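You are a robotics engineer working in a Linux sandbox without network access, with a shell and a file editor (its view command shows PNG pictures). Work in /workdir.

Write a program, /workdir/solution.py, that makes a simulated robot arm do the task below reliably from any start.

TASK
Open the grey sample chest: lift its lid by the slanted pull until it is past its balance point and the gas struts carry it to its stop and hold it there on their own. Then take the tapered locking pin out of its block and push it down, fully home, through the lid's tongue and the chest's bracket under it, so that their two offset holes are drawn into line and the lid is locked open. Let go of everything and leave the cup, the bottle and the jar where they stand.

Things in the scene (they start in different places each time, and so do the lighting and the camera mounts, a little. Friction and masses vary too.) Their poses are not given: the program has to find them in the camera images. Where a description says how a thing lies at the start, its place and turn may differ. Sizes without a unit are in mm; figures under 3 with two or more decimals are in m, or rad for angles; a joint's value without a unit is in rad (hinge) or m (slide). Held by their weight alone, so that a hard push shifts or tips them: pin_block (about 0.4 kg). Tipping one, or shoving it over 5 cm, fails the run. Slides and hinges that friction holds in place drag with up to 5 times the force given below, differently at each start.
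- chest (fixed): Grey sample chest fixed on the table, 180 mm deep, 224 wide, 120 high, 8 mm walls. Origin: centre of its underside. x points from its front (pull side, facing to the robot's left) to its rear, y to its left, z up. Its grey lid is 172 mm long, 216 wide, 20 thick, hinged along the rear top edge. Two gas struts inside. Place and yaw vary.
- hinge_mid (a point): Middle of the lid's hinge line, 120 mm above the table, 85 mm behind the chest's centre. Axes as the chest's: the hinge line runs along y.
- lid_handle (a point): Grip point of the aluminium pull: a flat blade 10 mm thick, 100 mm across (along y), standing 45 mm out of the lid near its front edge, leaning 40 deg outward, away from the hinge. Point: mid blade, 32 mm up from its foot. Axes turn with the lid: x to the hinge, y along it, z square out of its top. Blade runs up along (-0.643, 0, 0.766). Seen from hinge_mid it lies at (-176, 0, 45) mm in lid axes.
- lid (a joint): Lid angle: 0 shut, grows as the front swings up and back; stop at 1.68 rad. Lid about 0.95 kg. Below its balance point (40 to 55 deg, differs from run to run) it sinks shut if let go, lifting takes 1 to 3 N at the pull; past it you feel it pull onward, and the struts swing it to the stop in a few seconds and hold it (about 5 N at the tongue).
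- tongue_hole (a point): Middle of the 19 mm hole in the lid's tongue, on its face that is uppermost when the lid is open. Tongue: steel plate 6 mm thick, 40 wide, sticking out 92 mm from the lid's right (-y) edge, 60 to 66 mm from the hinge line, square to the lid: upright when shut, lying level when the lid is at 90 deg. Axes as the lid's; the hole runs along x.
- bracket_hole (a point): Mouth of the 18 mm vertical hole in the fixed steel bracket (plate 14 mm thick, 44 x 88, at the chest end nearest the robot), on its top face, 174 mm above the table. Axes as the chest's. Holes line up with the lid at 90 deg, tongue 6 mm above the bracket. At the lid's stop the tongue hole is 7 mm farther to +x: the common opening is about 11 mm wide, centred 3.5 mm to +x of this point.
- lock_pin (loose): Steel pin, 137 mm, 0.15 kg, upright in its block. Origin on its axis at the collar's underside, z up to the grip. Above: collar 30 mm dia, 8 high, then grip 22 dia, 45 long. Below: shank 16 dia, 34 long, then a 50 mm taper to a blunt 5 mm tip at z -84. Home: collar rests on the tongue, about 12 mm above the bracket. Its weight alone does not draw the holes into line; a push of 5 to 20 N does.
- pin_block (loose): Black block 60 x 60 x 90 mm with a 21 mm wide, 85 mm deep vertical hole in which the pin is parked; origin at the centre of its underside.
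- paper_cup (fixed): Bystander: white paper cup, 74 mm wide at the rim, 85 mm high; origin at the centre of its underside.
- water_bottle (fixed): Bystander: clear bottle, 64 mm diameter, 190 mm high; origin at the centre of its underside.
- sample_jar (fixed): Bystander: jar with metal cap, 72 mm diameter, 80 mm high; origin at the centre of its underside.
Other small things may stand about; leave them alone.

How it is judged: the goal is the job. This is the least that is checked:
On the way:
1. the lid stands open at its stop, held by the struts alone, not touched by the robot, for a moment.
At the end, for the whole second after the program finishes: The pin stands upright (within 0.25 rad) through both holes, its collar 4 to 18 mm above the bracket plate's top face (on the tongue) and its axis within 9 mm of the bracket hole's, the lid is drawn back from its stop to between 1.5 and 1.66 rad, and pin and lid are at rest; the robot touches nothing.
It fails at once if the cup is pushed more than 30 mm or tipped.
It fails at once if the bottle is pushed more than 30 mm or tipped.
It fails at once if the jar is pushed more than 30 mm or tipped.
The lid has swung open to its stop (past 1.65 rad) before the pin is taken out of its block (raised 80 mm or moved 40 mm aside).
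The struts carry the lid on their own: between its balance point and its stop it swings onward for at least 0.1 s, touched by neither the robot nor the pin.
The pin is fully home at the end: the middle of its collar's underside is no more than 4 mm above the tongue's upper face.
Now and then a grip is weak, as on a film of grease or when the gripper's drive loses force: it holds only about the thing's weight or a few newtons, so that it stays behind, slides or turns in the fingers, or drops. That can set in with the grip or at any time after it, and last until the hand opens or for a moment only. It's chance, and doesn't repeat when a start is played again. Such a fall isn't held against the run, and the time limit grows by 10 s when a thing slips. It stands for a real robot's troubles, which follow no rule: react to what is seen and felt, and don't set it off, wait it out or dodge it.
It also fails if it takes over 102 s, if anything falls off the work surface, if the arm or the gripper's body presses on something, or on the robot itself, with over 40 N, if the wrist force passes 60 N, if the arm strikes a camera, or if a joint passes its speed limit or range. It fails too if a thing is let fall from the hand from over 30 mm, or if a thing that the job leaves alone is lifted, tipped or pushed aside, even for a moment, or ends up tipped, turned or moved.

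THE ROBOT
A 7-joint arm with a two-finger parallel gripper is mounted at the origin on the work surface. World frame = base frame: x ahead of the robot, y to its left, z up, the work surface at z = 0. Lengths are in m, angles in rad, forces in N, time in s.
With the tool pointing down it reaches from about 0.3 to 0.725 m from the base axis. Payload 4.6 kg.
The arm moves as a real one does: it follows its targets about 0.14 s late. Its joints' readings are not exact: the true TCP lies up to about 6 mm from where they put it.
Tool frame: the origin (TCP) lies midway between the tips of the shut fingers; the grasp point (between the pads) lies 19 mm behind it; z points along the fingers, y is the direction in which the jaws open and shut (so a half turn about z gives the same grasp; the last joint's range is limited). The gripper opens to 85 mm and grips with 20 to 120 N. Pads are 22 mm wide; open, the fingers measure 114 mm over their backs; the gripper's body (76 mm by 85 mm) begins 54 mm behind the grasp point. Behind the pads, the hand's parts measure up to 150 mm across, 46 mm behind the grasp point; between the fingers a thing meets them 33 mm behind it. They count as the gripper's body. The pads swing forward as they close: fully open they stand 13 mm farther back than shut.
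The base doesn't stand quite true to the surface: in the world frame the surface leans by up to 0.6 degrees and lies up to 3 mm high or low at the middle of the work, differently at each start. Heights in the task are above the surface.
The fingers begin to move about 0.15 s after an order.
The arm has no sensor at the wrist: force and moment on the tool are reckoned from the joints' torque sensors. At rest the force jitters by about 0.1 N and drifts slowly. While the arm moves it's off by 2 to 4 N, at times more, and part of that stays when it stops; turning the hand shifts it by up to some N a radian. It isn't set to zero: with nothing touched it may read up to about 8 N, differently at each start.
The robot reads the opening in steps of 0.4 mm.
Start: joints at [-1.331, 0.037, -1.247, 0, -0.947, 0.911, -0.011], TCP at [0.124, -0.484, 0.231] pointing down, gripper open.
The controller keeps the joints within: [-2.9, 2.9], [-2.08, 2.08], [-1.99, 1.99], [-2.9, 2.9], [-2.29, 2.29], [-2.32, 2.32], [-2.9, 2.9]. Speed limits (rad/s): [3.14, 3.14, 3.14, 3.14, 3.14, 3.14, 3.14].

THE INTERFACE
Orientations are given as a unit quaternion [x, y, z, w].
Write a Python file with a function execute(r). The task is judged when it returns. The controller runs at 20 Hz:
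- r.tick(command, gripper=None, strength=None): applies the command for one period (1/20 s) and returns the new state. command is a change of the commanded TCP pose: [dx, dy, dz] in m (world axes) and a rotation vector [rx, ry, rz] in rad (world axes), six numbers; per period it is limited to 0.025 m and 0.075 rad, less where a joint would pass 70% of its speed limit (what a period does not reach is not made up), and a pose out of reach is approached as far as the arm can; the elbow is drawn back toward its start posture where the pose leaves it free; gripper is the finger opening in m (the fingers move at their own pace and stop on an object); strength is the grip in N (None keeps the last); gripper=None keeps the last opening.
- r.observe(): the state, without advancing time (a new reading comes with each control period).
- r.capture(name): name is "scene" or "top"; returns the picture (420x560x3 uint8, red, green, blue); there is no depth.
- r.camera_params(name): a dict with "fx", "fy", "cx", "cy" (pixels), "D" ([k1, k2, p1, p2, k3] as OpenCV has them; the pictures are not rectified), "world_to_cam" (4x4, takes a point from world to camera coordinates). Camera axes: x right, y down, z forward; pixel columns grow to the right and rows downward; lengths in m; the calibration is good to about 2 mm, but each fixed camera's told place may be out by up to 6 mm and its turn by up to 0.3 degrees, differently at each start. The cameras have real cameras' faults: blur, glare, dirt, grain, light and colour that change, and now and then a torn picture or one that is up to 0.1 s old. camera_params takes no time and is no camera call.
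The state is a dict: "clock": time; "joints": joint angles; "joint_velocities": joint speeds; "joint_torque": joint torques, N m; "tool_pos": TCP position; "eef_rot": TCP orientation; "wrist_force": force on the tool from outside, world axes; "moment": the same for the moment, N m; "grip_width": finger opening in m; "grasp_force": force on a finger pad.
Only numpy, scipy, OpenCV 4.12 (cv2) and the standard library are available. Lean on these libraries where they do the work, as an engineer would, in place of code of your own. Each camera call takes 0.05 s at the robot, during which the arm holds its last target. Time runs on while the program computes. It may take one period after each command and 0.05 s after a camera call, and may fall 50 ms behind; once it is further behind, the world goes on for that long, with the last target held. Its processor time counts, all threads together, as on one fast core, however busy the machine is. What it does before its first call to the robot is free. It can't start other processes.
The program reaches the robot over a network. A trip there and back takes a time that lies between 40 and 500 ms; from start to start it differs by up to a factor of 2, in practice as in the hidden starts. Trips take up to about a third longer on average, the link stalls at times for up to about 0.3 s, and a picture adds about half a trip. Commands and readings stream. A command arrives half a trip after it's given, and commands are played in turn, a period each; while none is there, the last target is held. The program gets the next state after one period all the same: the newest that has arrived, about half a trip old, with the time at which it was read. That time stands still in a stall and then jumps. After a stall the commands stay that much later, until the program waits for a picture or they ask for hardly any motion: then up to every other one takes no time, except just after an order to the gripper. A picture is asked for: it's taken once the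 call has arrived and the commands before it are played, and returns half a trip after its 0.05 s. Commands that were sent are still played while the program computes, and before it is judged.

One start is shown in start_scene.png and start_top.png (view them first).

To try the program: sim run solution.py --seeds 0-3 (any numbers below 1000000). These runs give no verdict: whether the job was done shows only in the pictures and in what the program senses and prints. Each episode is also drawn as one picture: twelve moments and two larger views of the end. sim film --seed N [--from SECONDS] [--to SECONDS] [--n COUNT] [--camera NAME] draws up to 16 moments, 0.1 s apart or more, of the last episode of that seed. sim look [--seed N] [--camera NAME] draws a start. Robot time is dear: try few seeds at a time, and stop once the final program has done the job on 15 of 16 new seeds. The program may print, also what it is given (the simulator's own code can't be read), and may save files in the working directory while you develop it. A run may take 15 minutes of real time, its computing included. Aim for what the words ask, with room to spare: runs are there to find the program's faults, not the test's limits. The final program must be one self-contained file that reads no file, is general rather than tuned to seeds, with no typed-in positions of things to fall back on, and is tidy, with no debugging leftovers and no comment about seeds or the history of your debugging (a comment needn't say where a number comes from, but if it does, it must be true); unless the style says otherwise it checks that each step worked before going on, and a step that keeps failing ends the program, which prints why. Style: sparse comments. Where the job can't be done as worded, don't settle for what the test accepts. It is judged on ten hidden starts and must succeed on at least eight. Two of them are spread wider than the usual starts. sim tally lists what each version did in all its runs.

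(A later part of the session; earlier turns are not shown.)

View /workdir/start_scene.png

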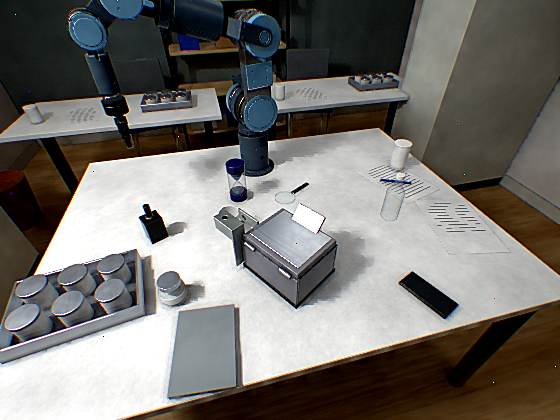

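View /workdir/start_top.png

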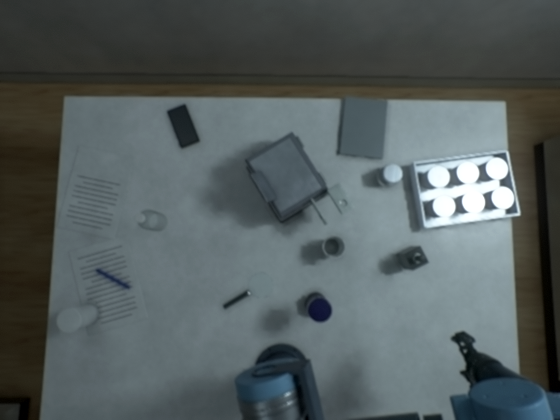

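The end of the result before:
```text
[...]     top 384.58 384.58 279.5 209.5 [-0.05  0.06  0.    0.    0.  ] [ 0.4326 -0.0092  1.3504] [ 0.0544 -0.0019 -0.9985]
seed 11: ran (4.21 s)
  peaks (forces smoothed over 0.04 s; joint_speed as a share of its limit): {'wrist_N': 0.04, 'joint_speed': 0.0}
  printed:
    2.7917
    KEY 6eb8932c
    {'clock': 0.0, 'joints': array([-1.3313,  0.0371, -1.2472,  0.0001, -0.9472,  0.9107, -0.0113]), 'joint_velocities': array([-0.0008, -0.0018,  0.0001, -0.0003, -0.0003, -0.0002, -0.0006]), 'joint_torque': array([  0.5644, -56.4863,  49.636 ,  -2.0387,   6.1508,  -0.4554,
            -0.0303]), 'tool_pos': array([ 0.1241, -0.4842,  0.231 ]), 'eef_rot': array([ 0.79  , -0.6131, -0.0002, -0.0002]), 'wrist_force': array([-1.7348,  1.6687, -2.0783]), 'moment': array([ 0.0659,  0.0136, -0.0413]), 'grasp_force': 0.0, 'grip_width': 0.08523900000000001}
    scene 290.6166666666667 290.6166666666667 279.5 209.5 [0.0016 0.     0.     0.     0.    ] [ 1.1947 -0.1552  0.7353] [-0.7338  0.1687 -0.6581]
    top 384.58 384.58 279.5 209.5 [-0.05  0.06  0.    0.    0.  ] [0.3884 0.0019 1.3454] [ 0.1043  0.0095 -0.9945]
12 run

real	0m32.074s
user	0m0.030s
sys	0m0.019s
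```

```bash
cd /workdir; i=0; for k in $(grep KEY grab.log | awk '{print $2}'); do mv data/$k.pkl data/s$i.pkl; i=$((i+1)); done
python3 -c "
import cv2,numpy as np,pickle
for n,(y0,y1,x0,x1) in (('scene',(130,330,110,430)),('top',(100,320,150,470))):
  ims=[]
  for i in range(12):
    d=pickle.load(open(f'data/s{i}.pkl','rb'))
    a=np.median(d[n],0).astype(np.uint8)[y0:y1,x0:x1,::-1]
    a=cv2.resize(a,None,fx=2,fy=2,interpolation=cv2.INTER_CUBIC);cv2.putText(a,str(i),(5,25),0,1,(0,0,255),2);ims.append(a)
  cv2.imwrite(n+'_all.png',np.vstack([np.hstack(ims[j:j+3]) for j in range(0,12,3)]))
"
```

View /workdir/scene_all.png

View /workdir/top_all.png

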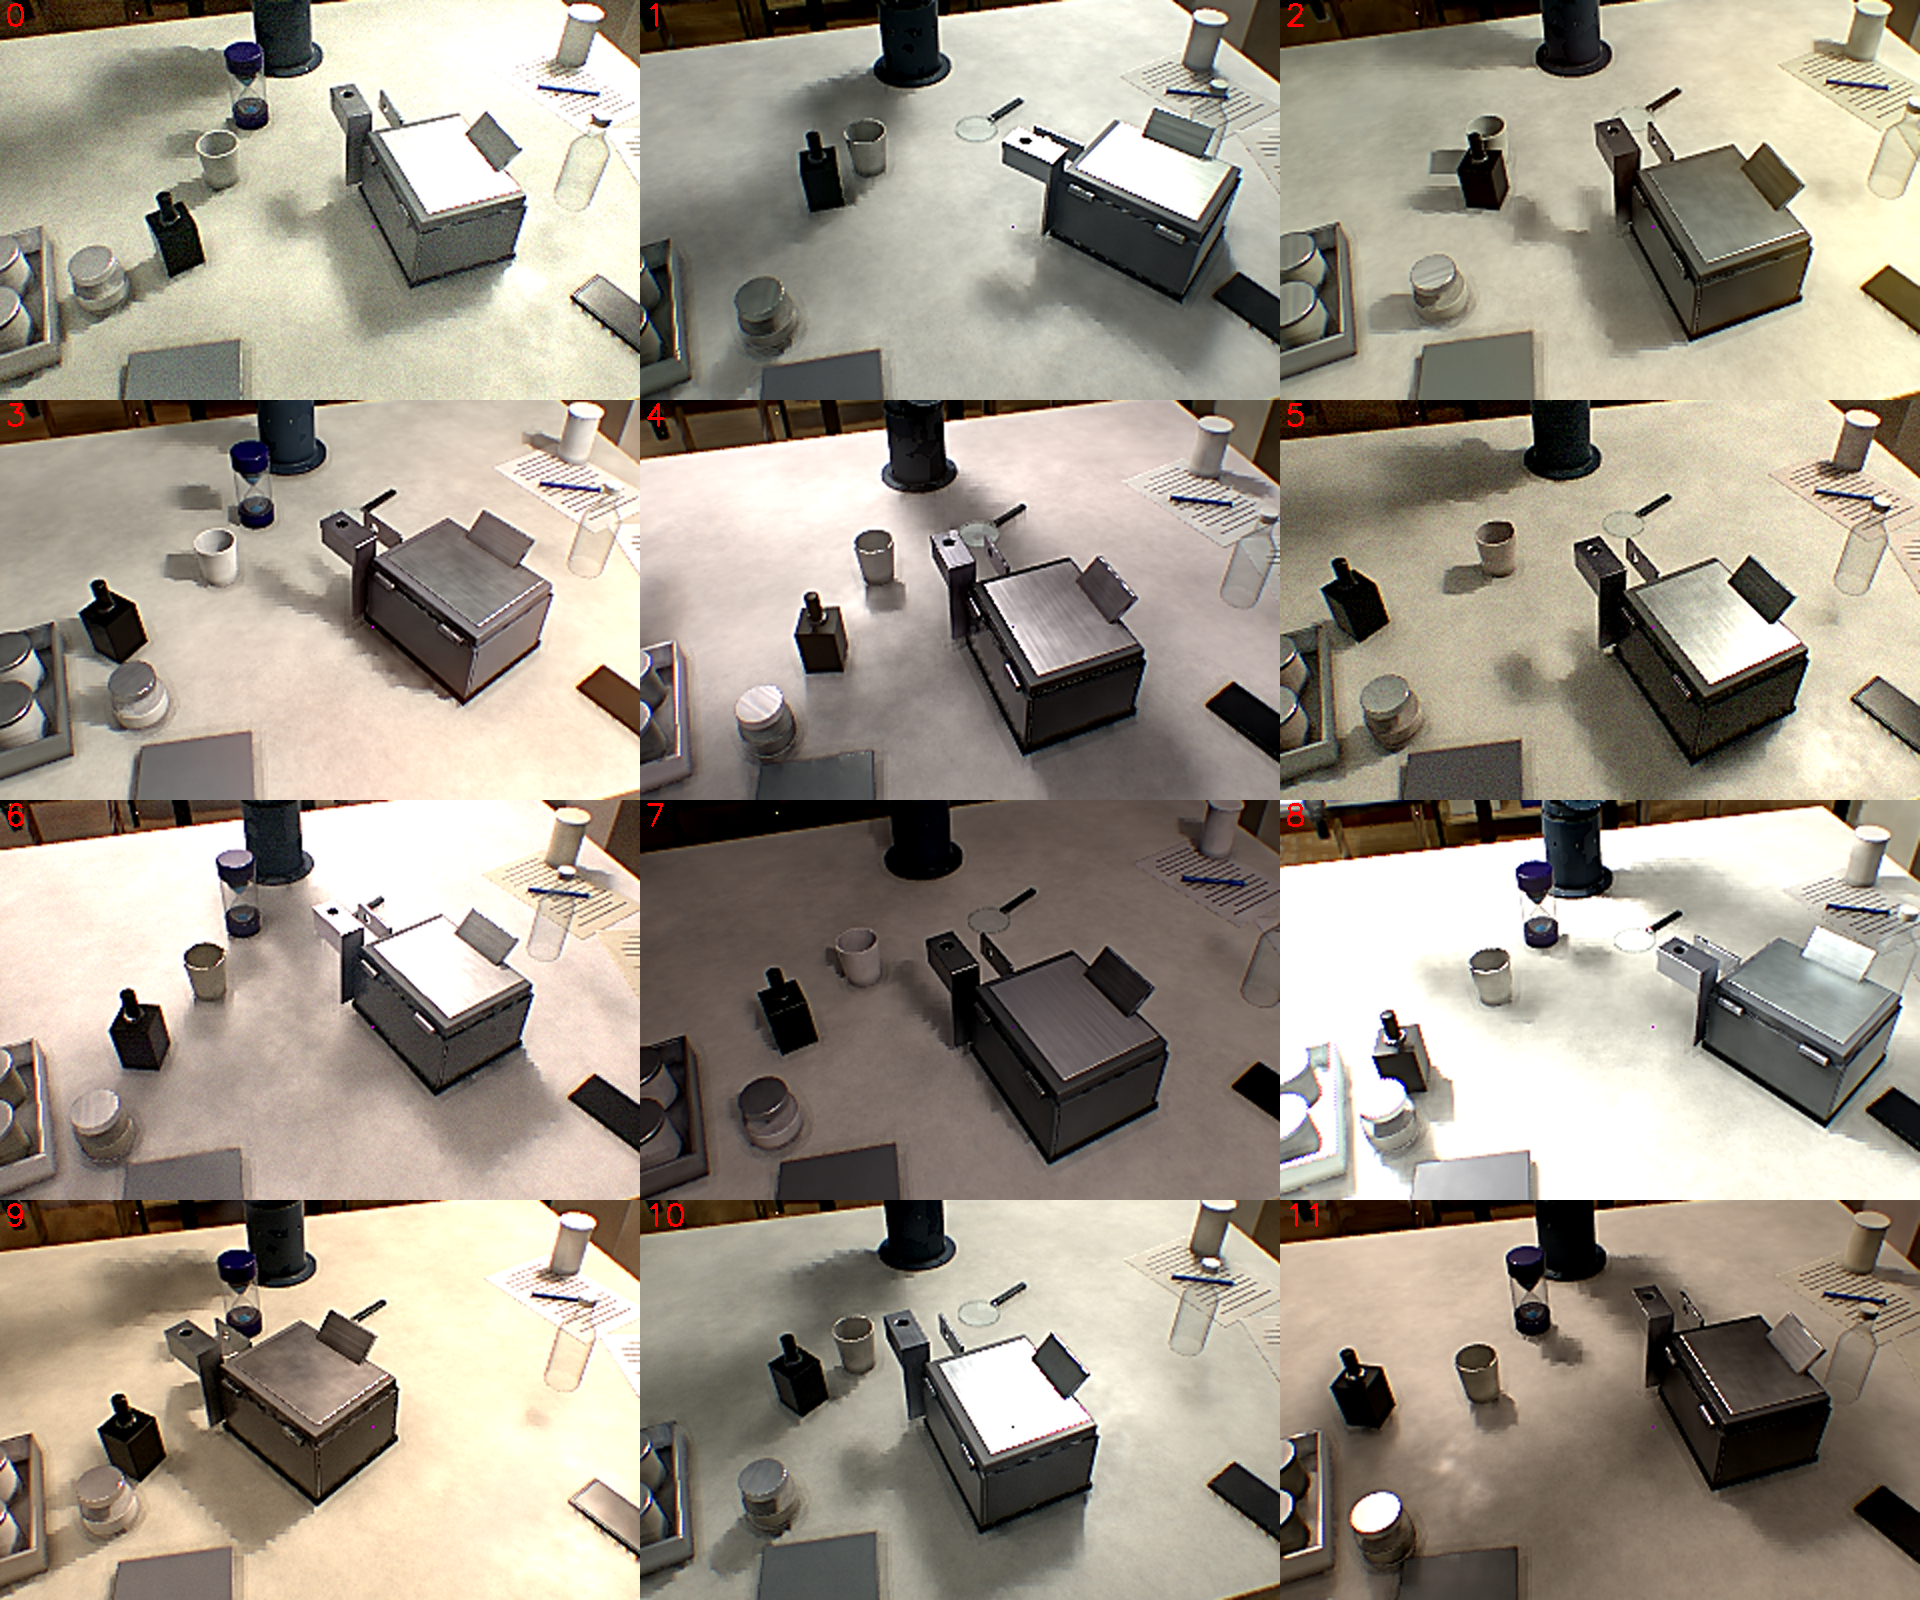

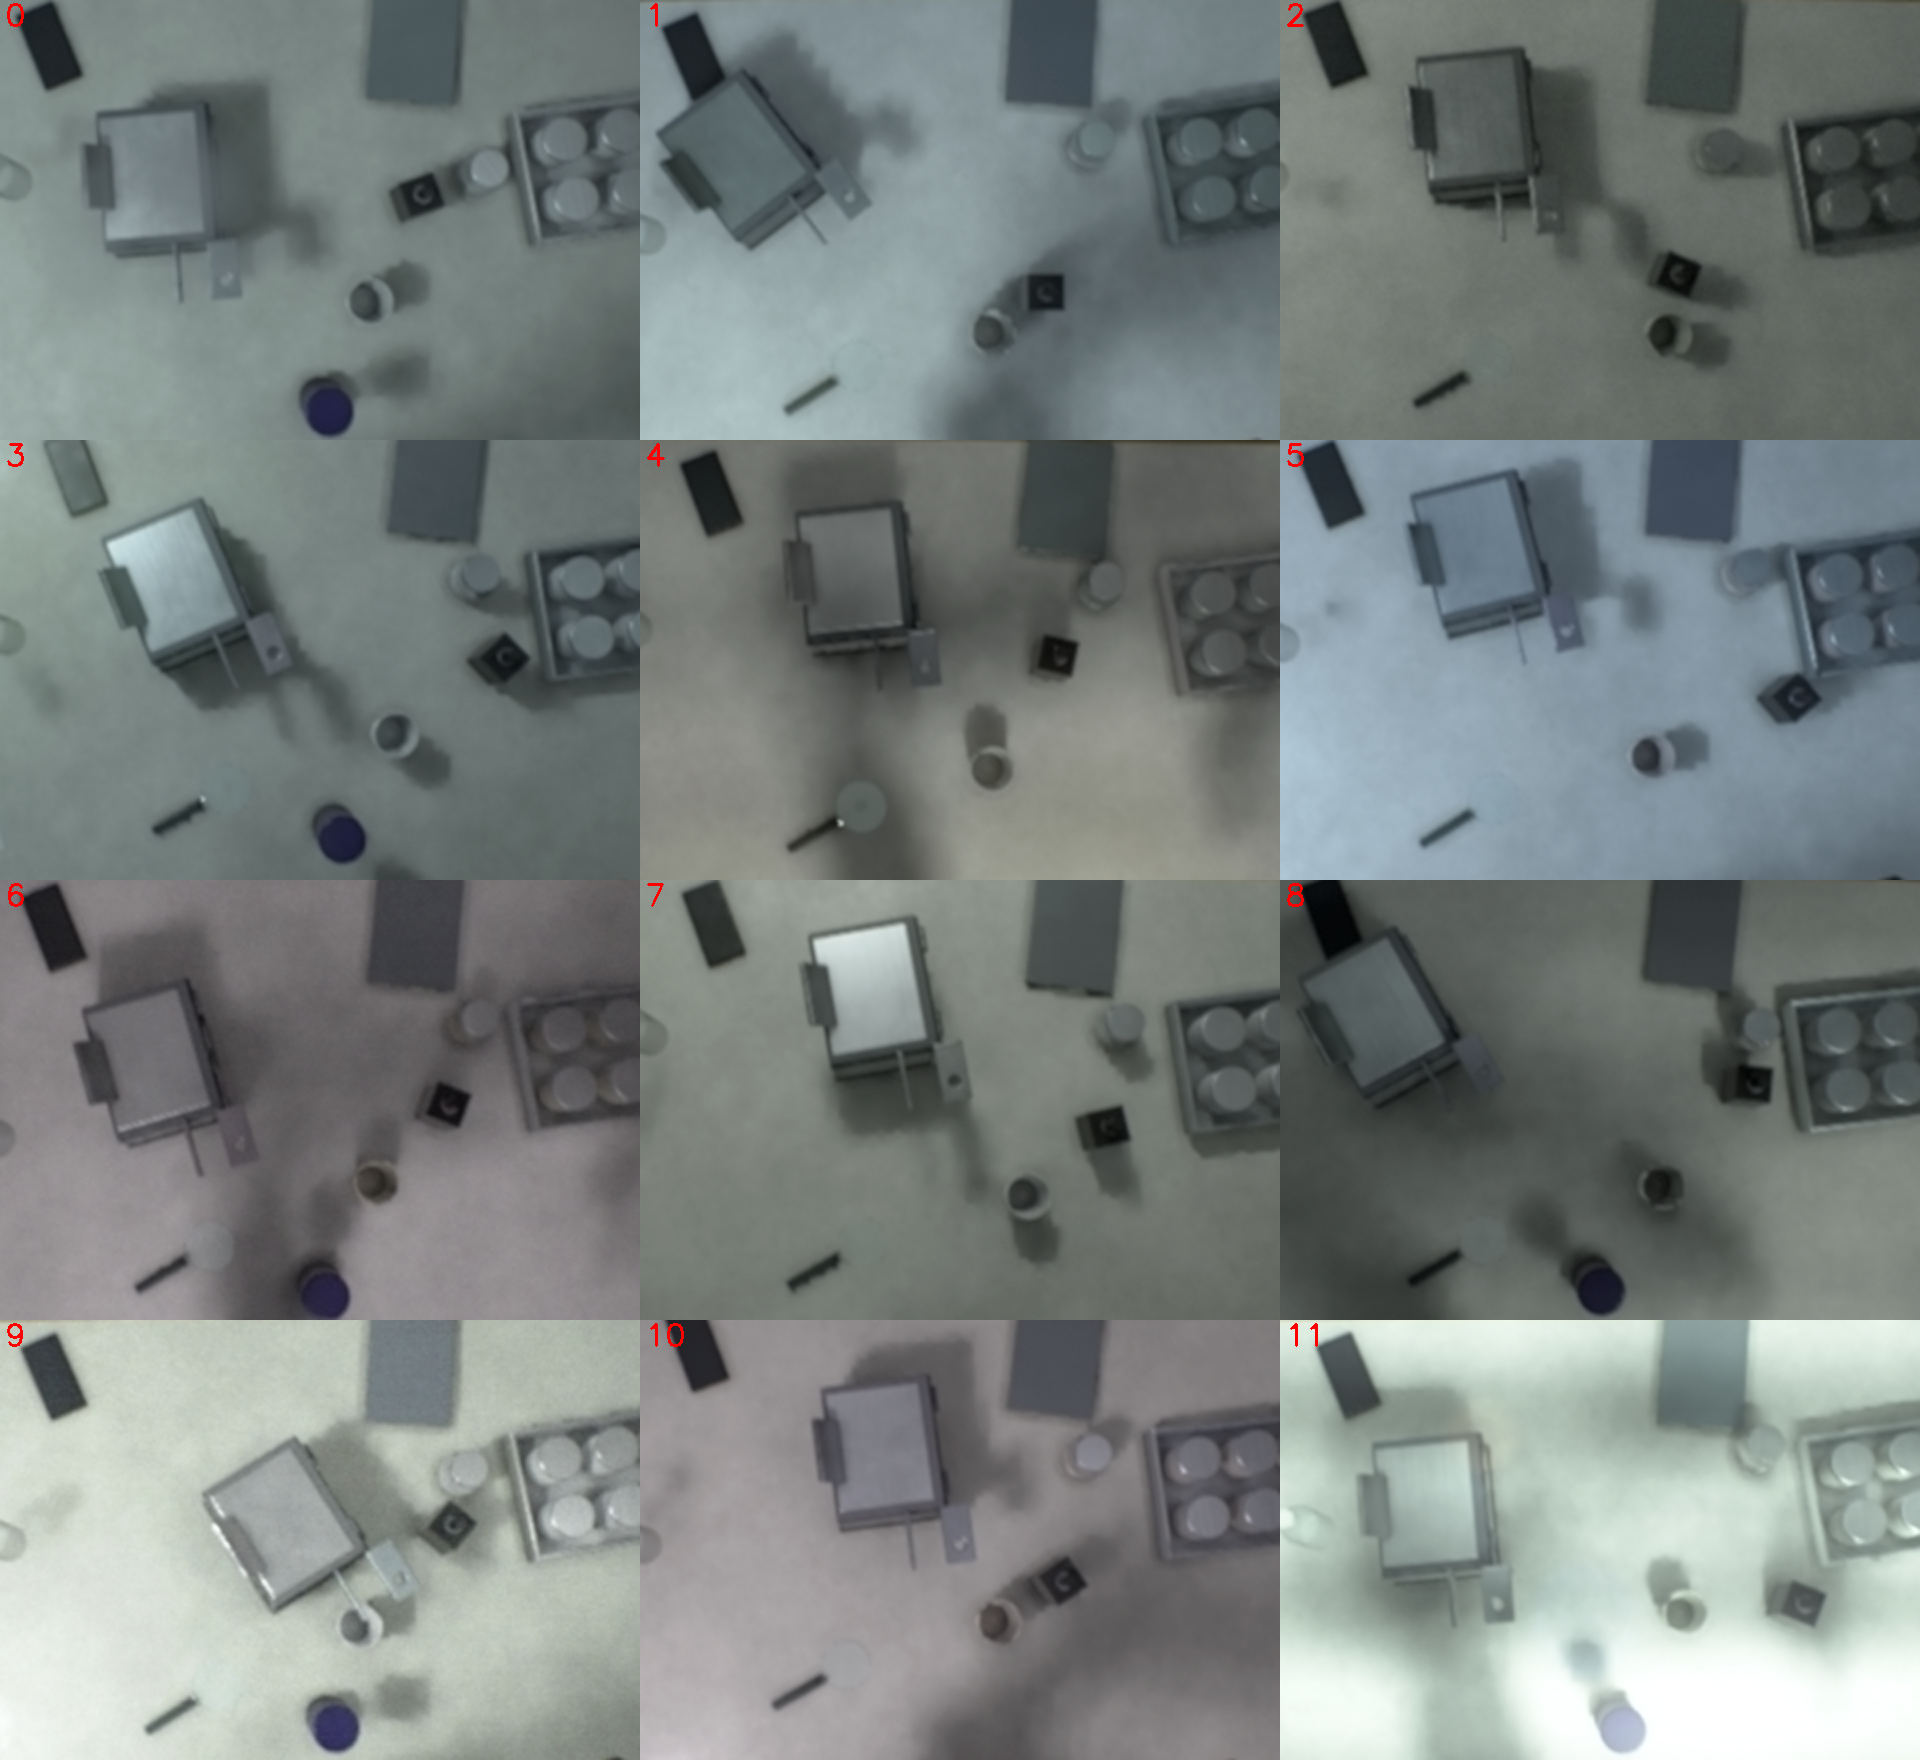

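```bash
cd /workdir; cat > v0.py <<'E'
import numpy as np,cv2,pickle
from scipy.spatial.transform import Rotation as Rot
def load(i): return pickle.load(open(f'data/s{i}.pkl','rb'))
def proj(p,P):
    T=np.array(p['world_to_cam']);c=P@T[:3,:3].T+T[:3,3];x=c[...,:2]/c[...,2:]
    r=(x*x).sum(-1,keepdims=True);x=x*(1+p['D'][0]*r+p['D'][1]*r*r)
    return x*p['fx']+[p['cx'],p['cy']]
E
python3 -c "
from v0 import *
ims=[]
for i,(x,y) in ((3,(262,170)),(4,(245,186)),(8,(290,185)),(9,(185,178))):
    d=load(i);a=np.mean(d['scene'],0)[y:y+115,x:x+130,::-1]
    a=(255*(a/255)**.7).astype(np.uint8)
    ims.append(cv2.resize(a,None,fx=7,fy=7,interpolation=cv2.INTER_CUBIC))
cv2.imwrite('z.png',np.vstack([np.hstack(ims[:2]),np.hstack(ims[2:])]))
"
```

View /workdir/z.png

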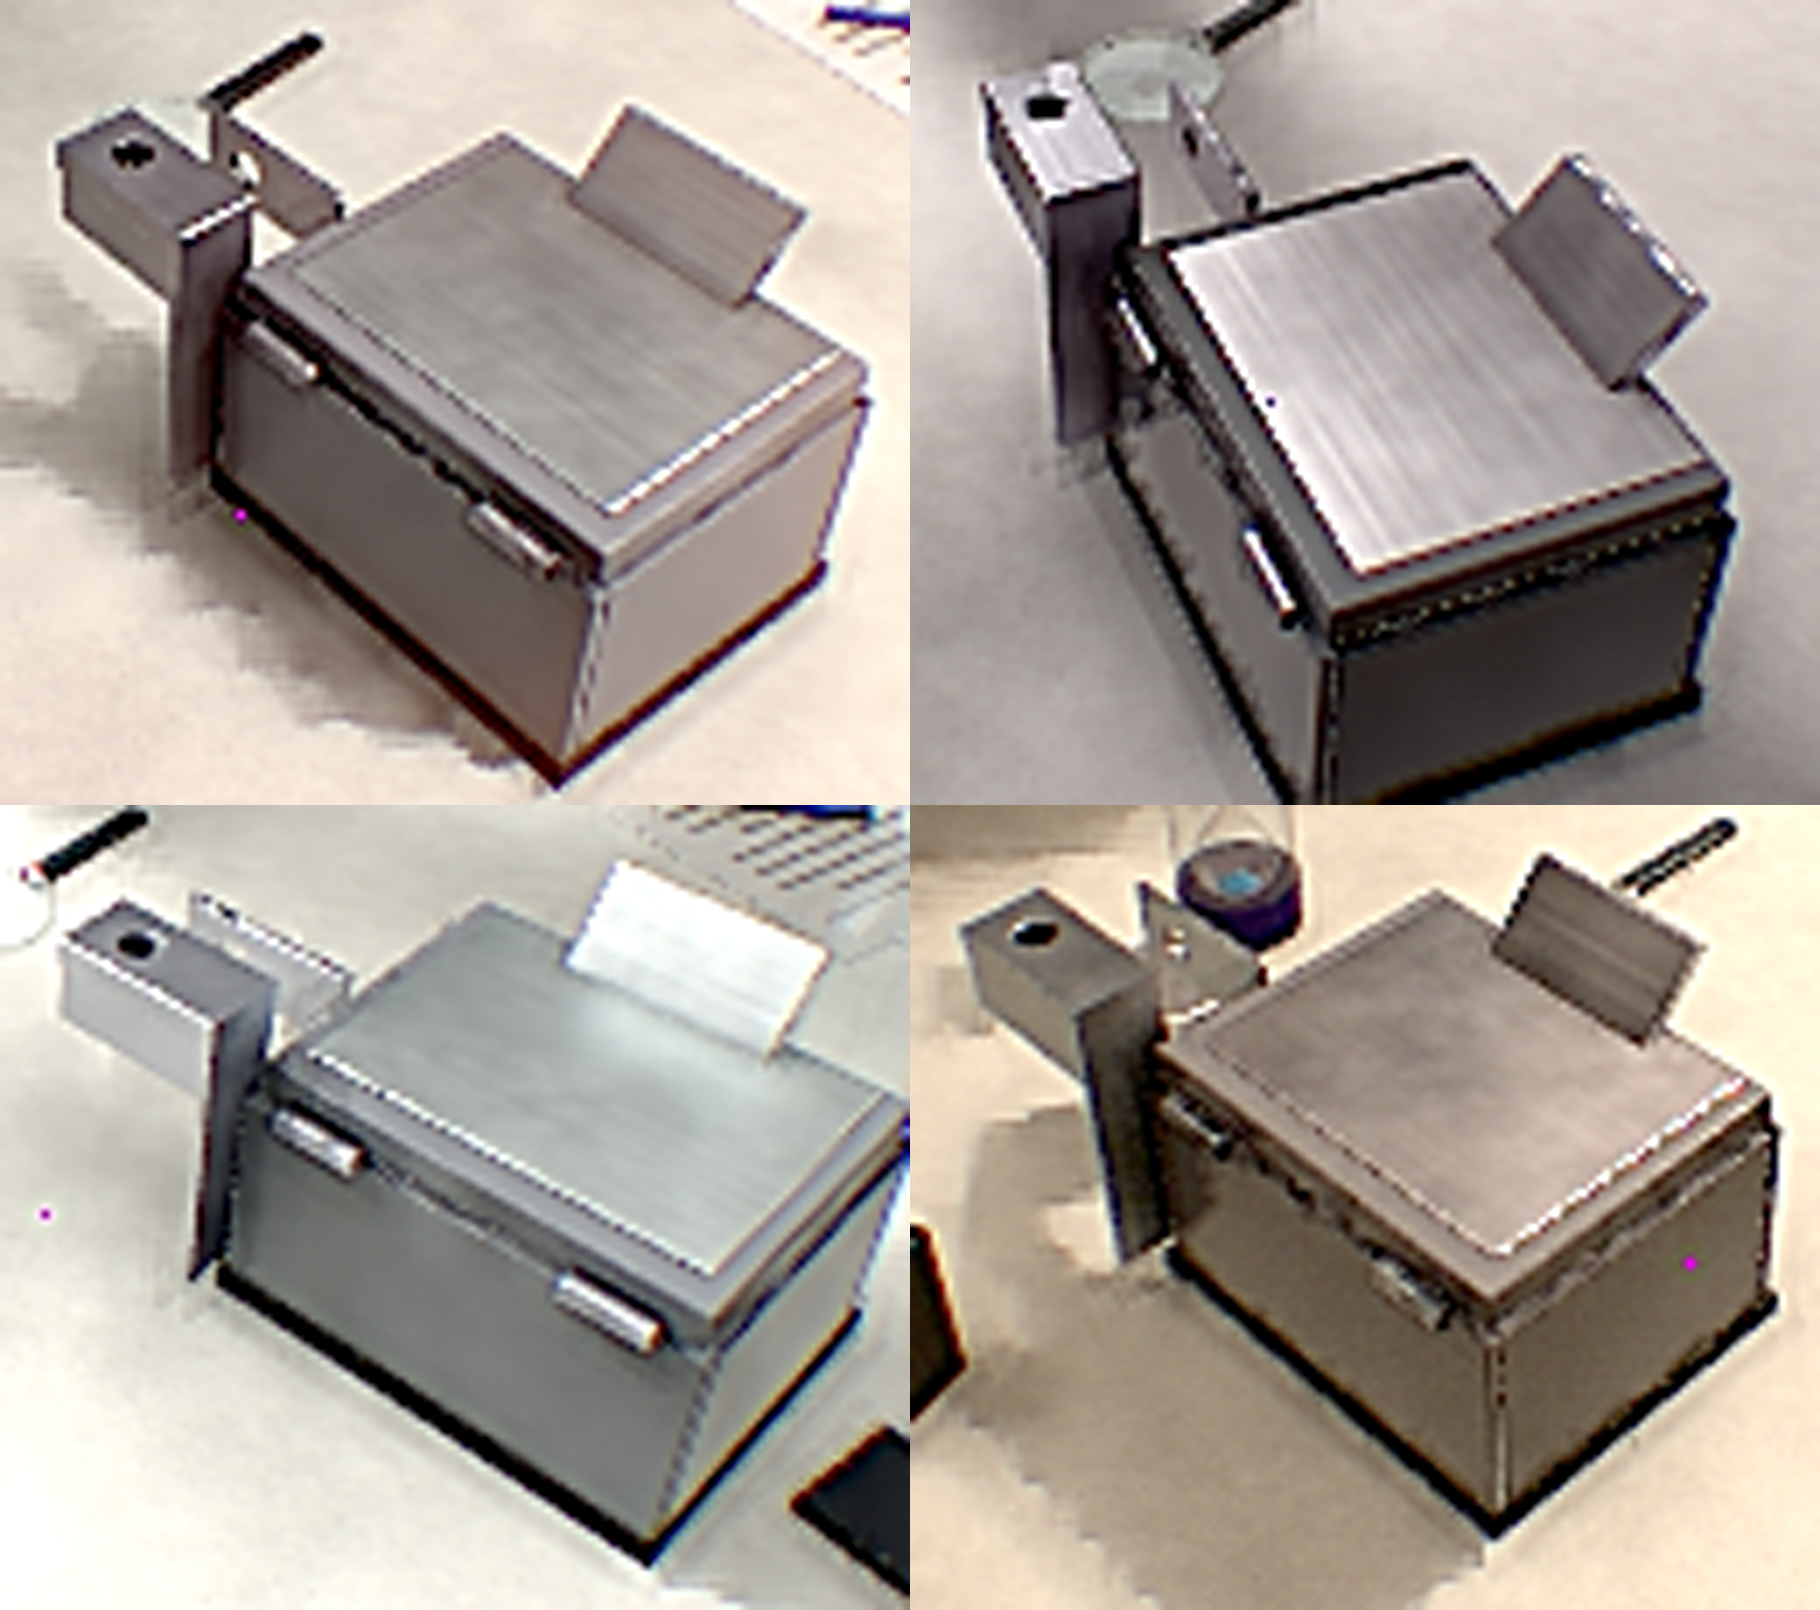

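```bash
cd /workdir; cat > vis.py <<'E'
import itertools
import cv2
import numpy as np
from scipy import ndimage, optimize
from scipy.spatial.transform import Rotation as Rot

MM = 1e-3
HINGE = np.array([85, 0, 120]) * MM
G=dict(bx=105,by=-156,hy=-175,tz=20,pull=45,px0=-160,px1=-12,py=96,pz=22,pl=2,l0=-172,l1=0,webz=130,postz=30,ty=-200)

def rot_y(a):
    return Rot.from_rotvec([0, a, 0]).as_matrix()
def rot_z(a):
    return Rot.from_rotvec([0, 0, a]).as_matrix()

class Camera:
    def __init__(self, p):
        T = np.array(p["world_to_cam"], float)
        self.R, self.t = T[:3, :3], T[:3, 3]
        self.eye = -self.R.T @ self.t
        self.f = np.array([p["fx"], p["fy"]])
        self.c = np.array([p["cx"], p["cy"]])
        self.k = p["D"][:2]
    def project(self, points):
        c = points @ self.R.T + self.t
        x = c[..., :2] / c[..., 2:]
        r2 = x[..., :1] ** 2 + x[..., 1:] ** 2
        return x * (1 + r2 * (self.k[0] + self.k[1] * r2)) * self.f + self.c

def box(x, y, z, R=np.eye(3), at=np.zeros(3)):
    span = np.array([x, y, z]) * MM
    return R @ span.mean(1) + at, np.abs(np.diff(span)[:, 0]) / 2, R

def chest_boxes(lid,g=G):
    R = rot_y(lid)
    foot = HINGE + R @ np.array([-155.4, 0, 20.5]) * MM
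    bx,by=g['bx'],g['by'];pl=g['pl']
    return [box((-90,90),(-112,112),(8,120)),
      box((-90-pl,90+pl),(-112-pl,112+pl),(0,8)),
      box((bx-22,bx+22),(by-44,by+44),(g['webz'],174)),
      box((bx-22,bx+22),(by+36,by+44),(g['postz'],174)),
      box((g['l0'],g['l1']),(-108,108),(0,20),R,HINGE),
      box((g['px0'],g['px1']),(-g['py'],g['py']),(20,g['pz']),R,HINGE),
      box((-66,-60),(g['ty'],-108),(g['tz']-20,g['tz']+20),R,HINGE),
      box((-5,5),(-50,50),(0,g['pull']),R@rot_y(-np.radians(40)),foot)]

def edges(boxes, step, counts=None):
    P,T=[],[]
    for c,h,R in boxes:
        for a in range(3):
            if h[a]<0.006: continue
            n=max(1,round(2*h[a]/step)) if counts is None else counts
            for s in itertools.product((-1,1),repeat=2):
                q=np.empty((n,3));q[:,a]=(np.arange(n)+.5)/n*2-1
                q[:,[(a+1)%3,(a+2)%3]]=s
                P.append(q*h@R.T+c);T.append(np.tile(R[:,a],(n,1)))
    return np.vstack(P),np.vstack(T)

def visible(P,boxes,eye):
    seen=np.ones(len(P),bool)
    for c,h,R in boxes:
        o=(P-c)@R; d=(eye-P)@R+1e-12
        a,b=(-h+2e-4-o)/d,(h-2e-4-o)/d
        near,far=np.minimum(a,b).max(1),np.maximum(a,b).min(1)
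        seen&=~((near<far)&(far>0))
    return seen

def grad(img,s):
    g=np.sqrt(img.astype(np.float32).mean(2)+5)
    return np.dstack([ndimage.gaussian_filter(g,s,order=o) for o in((0,1),(1,0))])
def sample(F,uv):
    u=uv.reshape(-1,uv.shape[-2],2).astype(np.float32)
    return cv2.remap(F,u,None,cv2.INTER_CUBIC if len(u)==1 else cv2.INTER_LINEAR).reshape(uv.shape[:-1]+(-1,))
def place(P,pose):
    return P@rot_z(pose[3]).T+pose[:3]
def normals(cam,P,T):
    t=cam.project(P+1e-3*T)-cam.project(P)
    L=np.linalg.norm(t,axis=-1,keepdims=True)
    return t[...,::-1]*[1,-1]/L,L[...,0]
E
cat > t1.py <<'E'
from vis import *
from v0 import load,pickle
import time
def coarse(cams,imgs,B):
    P,T=edges(B,.03)
    xy=np.stack(np.meshgrid(np.arange(.35,.85,.01),np.arange(-.2,.45,.01),[0]),-1).reshape(-1,3)
    out=[]
    F={}
    for n in cams:
        g=grad(imgs[n],1.2);m=(g**2).sum(2)+.1**2
        F[n]=cv2.GaussianBlur(np.dstack([(g[...,0]**2-g[...,1]**2)/m,2*g[...,0]*g[...,1]/m]),(0,0),1.)
    for yaw in np.radians(np.arange(-130,-25,5)):
        pose=np.array([.6,.1,0,yaw]);R=rot_z(yaw);sc=0
        for n,c in cams.items():
            v=visible(P,B,(c.eye-pose[:3])@R)
            nn,L=normals(c,place(P[v],pose),T[v]@R.T)
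            w=np.c_[nn[:,0]**2-nn[:,1]**2,2*nn[:,0]*nn[:,1]]*(L/L.sum())[:,None]
            sc=sc+(sample(F[n],c.project(xy[:,None]+P[v]@R.T))*w).sum((1,2))
        i=sc.argmax();out.append((sc[i],np.r_[xy[i],yaw]))
    out.sort(key=lambda a:-a[0]);return out
def score(c,g,P,T,pose):
    W=place(P,pose);nn,L=normals(c,W,T@rot_z(pose[3]).T)
    s=(sample(g,c.project(W))*nn).sum(1)
    return (np.sqrt(np.abs(s)+.05)*L).sum()/L.sum()
def fine(cams,imgs,B,pose,sig):
    P,T=edges(B,.006);R=rot_z(pose[3])
    S=[(c,grad(imgs[n],sig),visible(P,B,(c.eye-pose[:3])@R)) for n,c in cams.items()]
    f=lambda d:-sum(score(c,g,P[v],T[v],pose+[d[0]*MM,d[1]*MM,0,d[2]*.007]) for c,g,v in S)
    r=optimize.minimize(f,np.zeros(3),method='Nelder-Mead',options=dict(initial_simplex=np.vstack([np.zeros(3),3*np.eye(3)]),xatol=.1,fatol=1e-4))
    d=r.x;return pose+[d[0]*MM,d[1]*MM,0,d[2]*.007],-r.fun
def draw(c,img,B,pose,k=6,half=62):
    P,T=edges(B,.005);v=visible(P,B,(c.eye-pose[:3])@rot_z(pose[3]));uv=c.project(place(P[v],pose))
    o=((uv.min(0)+uv.max(0))/2).astype(int)-half
    a=img[o[1]:o[1]+2*half,o[0]:o[0]+2*half,::-1];a=(255*(a/a.max())**.7).astype(np.uint8)
    a=cv2.resize(a,None,fx=k,fy=k,interpolation=cv2.INTER_CUBIC)
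    for p in (uv-o+.5)*k-.5: cv2.circle(a,tuple(np.round(p).astype(int)),1,(0,0,255),-1)
    return a
if __name__=='__main__':
  np.set_printoptions(precision=4,suppress=True)
  res=[];ims=[]
  for i in range(12):
    d=load(i);cams={n:Camera(p) for n,p in d['par'].items()};imgs={n:np.median(d[n],0) for n in cams}
    B=chest_boxes(0);t=time.process_time();o=coarse(cams,imgs,B);t1=time.process_time()
    p,_=fine(cams,imgs,B,o[0][1],1.8);r={}
    for n in cams:
        q,_=fine({n:cams[n]},imgs,B,p,1.5);r[n],s=fine({n:cams[n]},imgs,B,q,.8)
    print(i,round(o[0][0],2),p,(r['scene']-r['top'])*1e3,t1-t,time.process_time()-t1);res.append(r)
    if i in(3,4,8): ims.append(np.vstack([draw(cams[n],imgs[n],B,r[n],5) for n in cams]))
  pickle.dump(res,open('poses.pkl','wb'));cv2.imwrite('z.png',np.hstack(ims))
E
python3 t1.py
```

View /workdir/z.png

```text
0 1.02 [ 0.5826  0.1618  0.     -1.4791] [-17.9485   4.5798   0.     -13.8879] 2.511331678 0.19189033199999983
1 1.12 [ 0.6354  0.2558  0.     -0.9306] [ 11.5581 -11.4044   0.      -6.7645] 2.2782762489999997 0.1933804410000004
2 1.17 [ 0.6828  0.0997  0.     -1.4822] [-9.2047  7.039   0.     -6.0505] 2.4511014589999993 0.2004854750000007
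3 1.25 [ 0.6292  0.1599  0.     -1.1528] [ 0.1954  0.1029  0.     36.5924] 2.3778171310000005 0.25670693200000017
4 1.2 [ 0.6653  0.0933  0.     -1.4698] [ -4.7478   4.9357   0.     -14.5497] 2.665844493 0.2184993679999998
5 1.27 [ 0.6933  0.0926  0.     -1.3464] [1.0287 1.306  0.     1.4266] 2.7386243839999995 0.22025407199999947
6 1.11 [ 0.5906  0.1679  0.     -1.2667] [1.5451 7.8126 0.     9.3749] 2.389287136 0.22049876000000168
7 1.21 [ 0.6914  0.0654  0.     -1.3703] [-2.9539 -1.3138  0.     10.8232] 2.2853980689999993 0.18606650700000316
8 1.03 [ 0.6625  0.2468  0.     -1.0383] [5.5291 7.5465 0.     6.6181] 2.2942919780000004 0.22250883699999946
9 1.14 [ 0.5492 -0.0368  0.     -1.0313] [ -8.3978   4.0228   0.     -26.3796] 2.3913831069999993 0.21098745700000165
10 1.18 [ 0.6505  0.0285  0.     -1.4212] [  2.3815   6.1218   0.     -11.0289] 2.349265893000002 0.21036416199999763
11 1.09 [ 0.5856  0.186   0.     -1.529 ] [-1.3803  0.4454  0.     17.458 ] 2.335508578999999 0.1853995150000003
```

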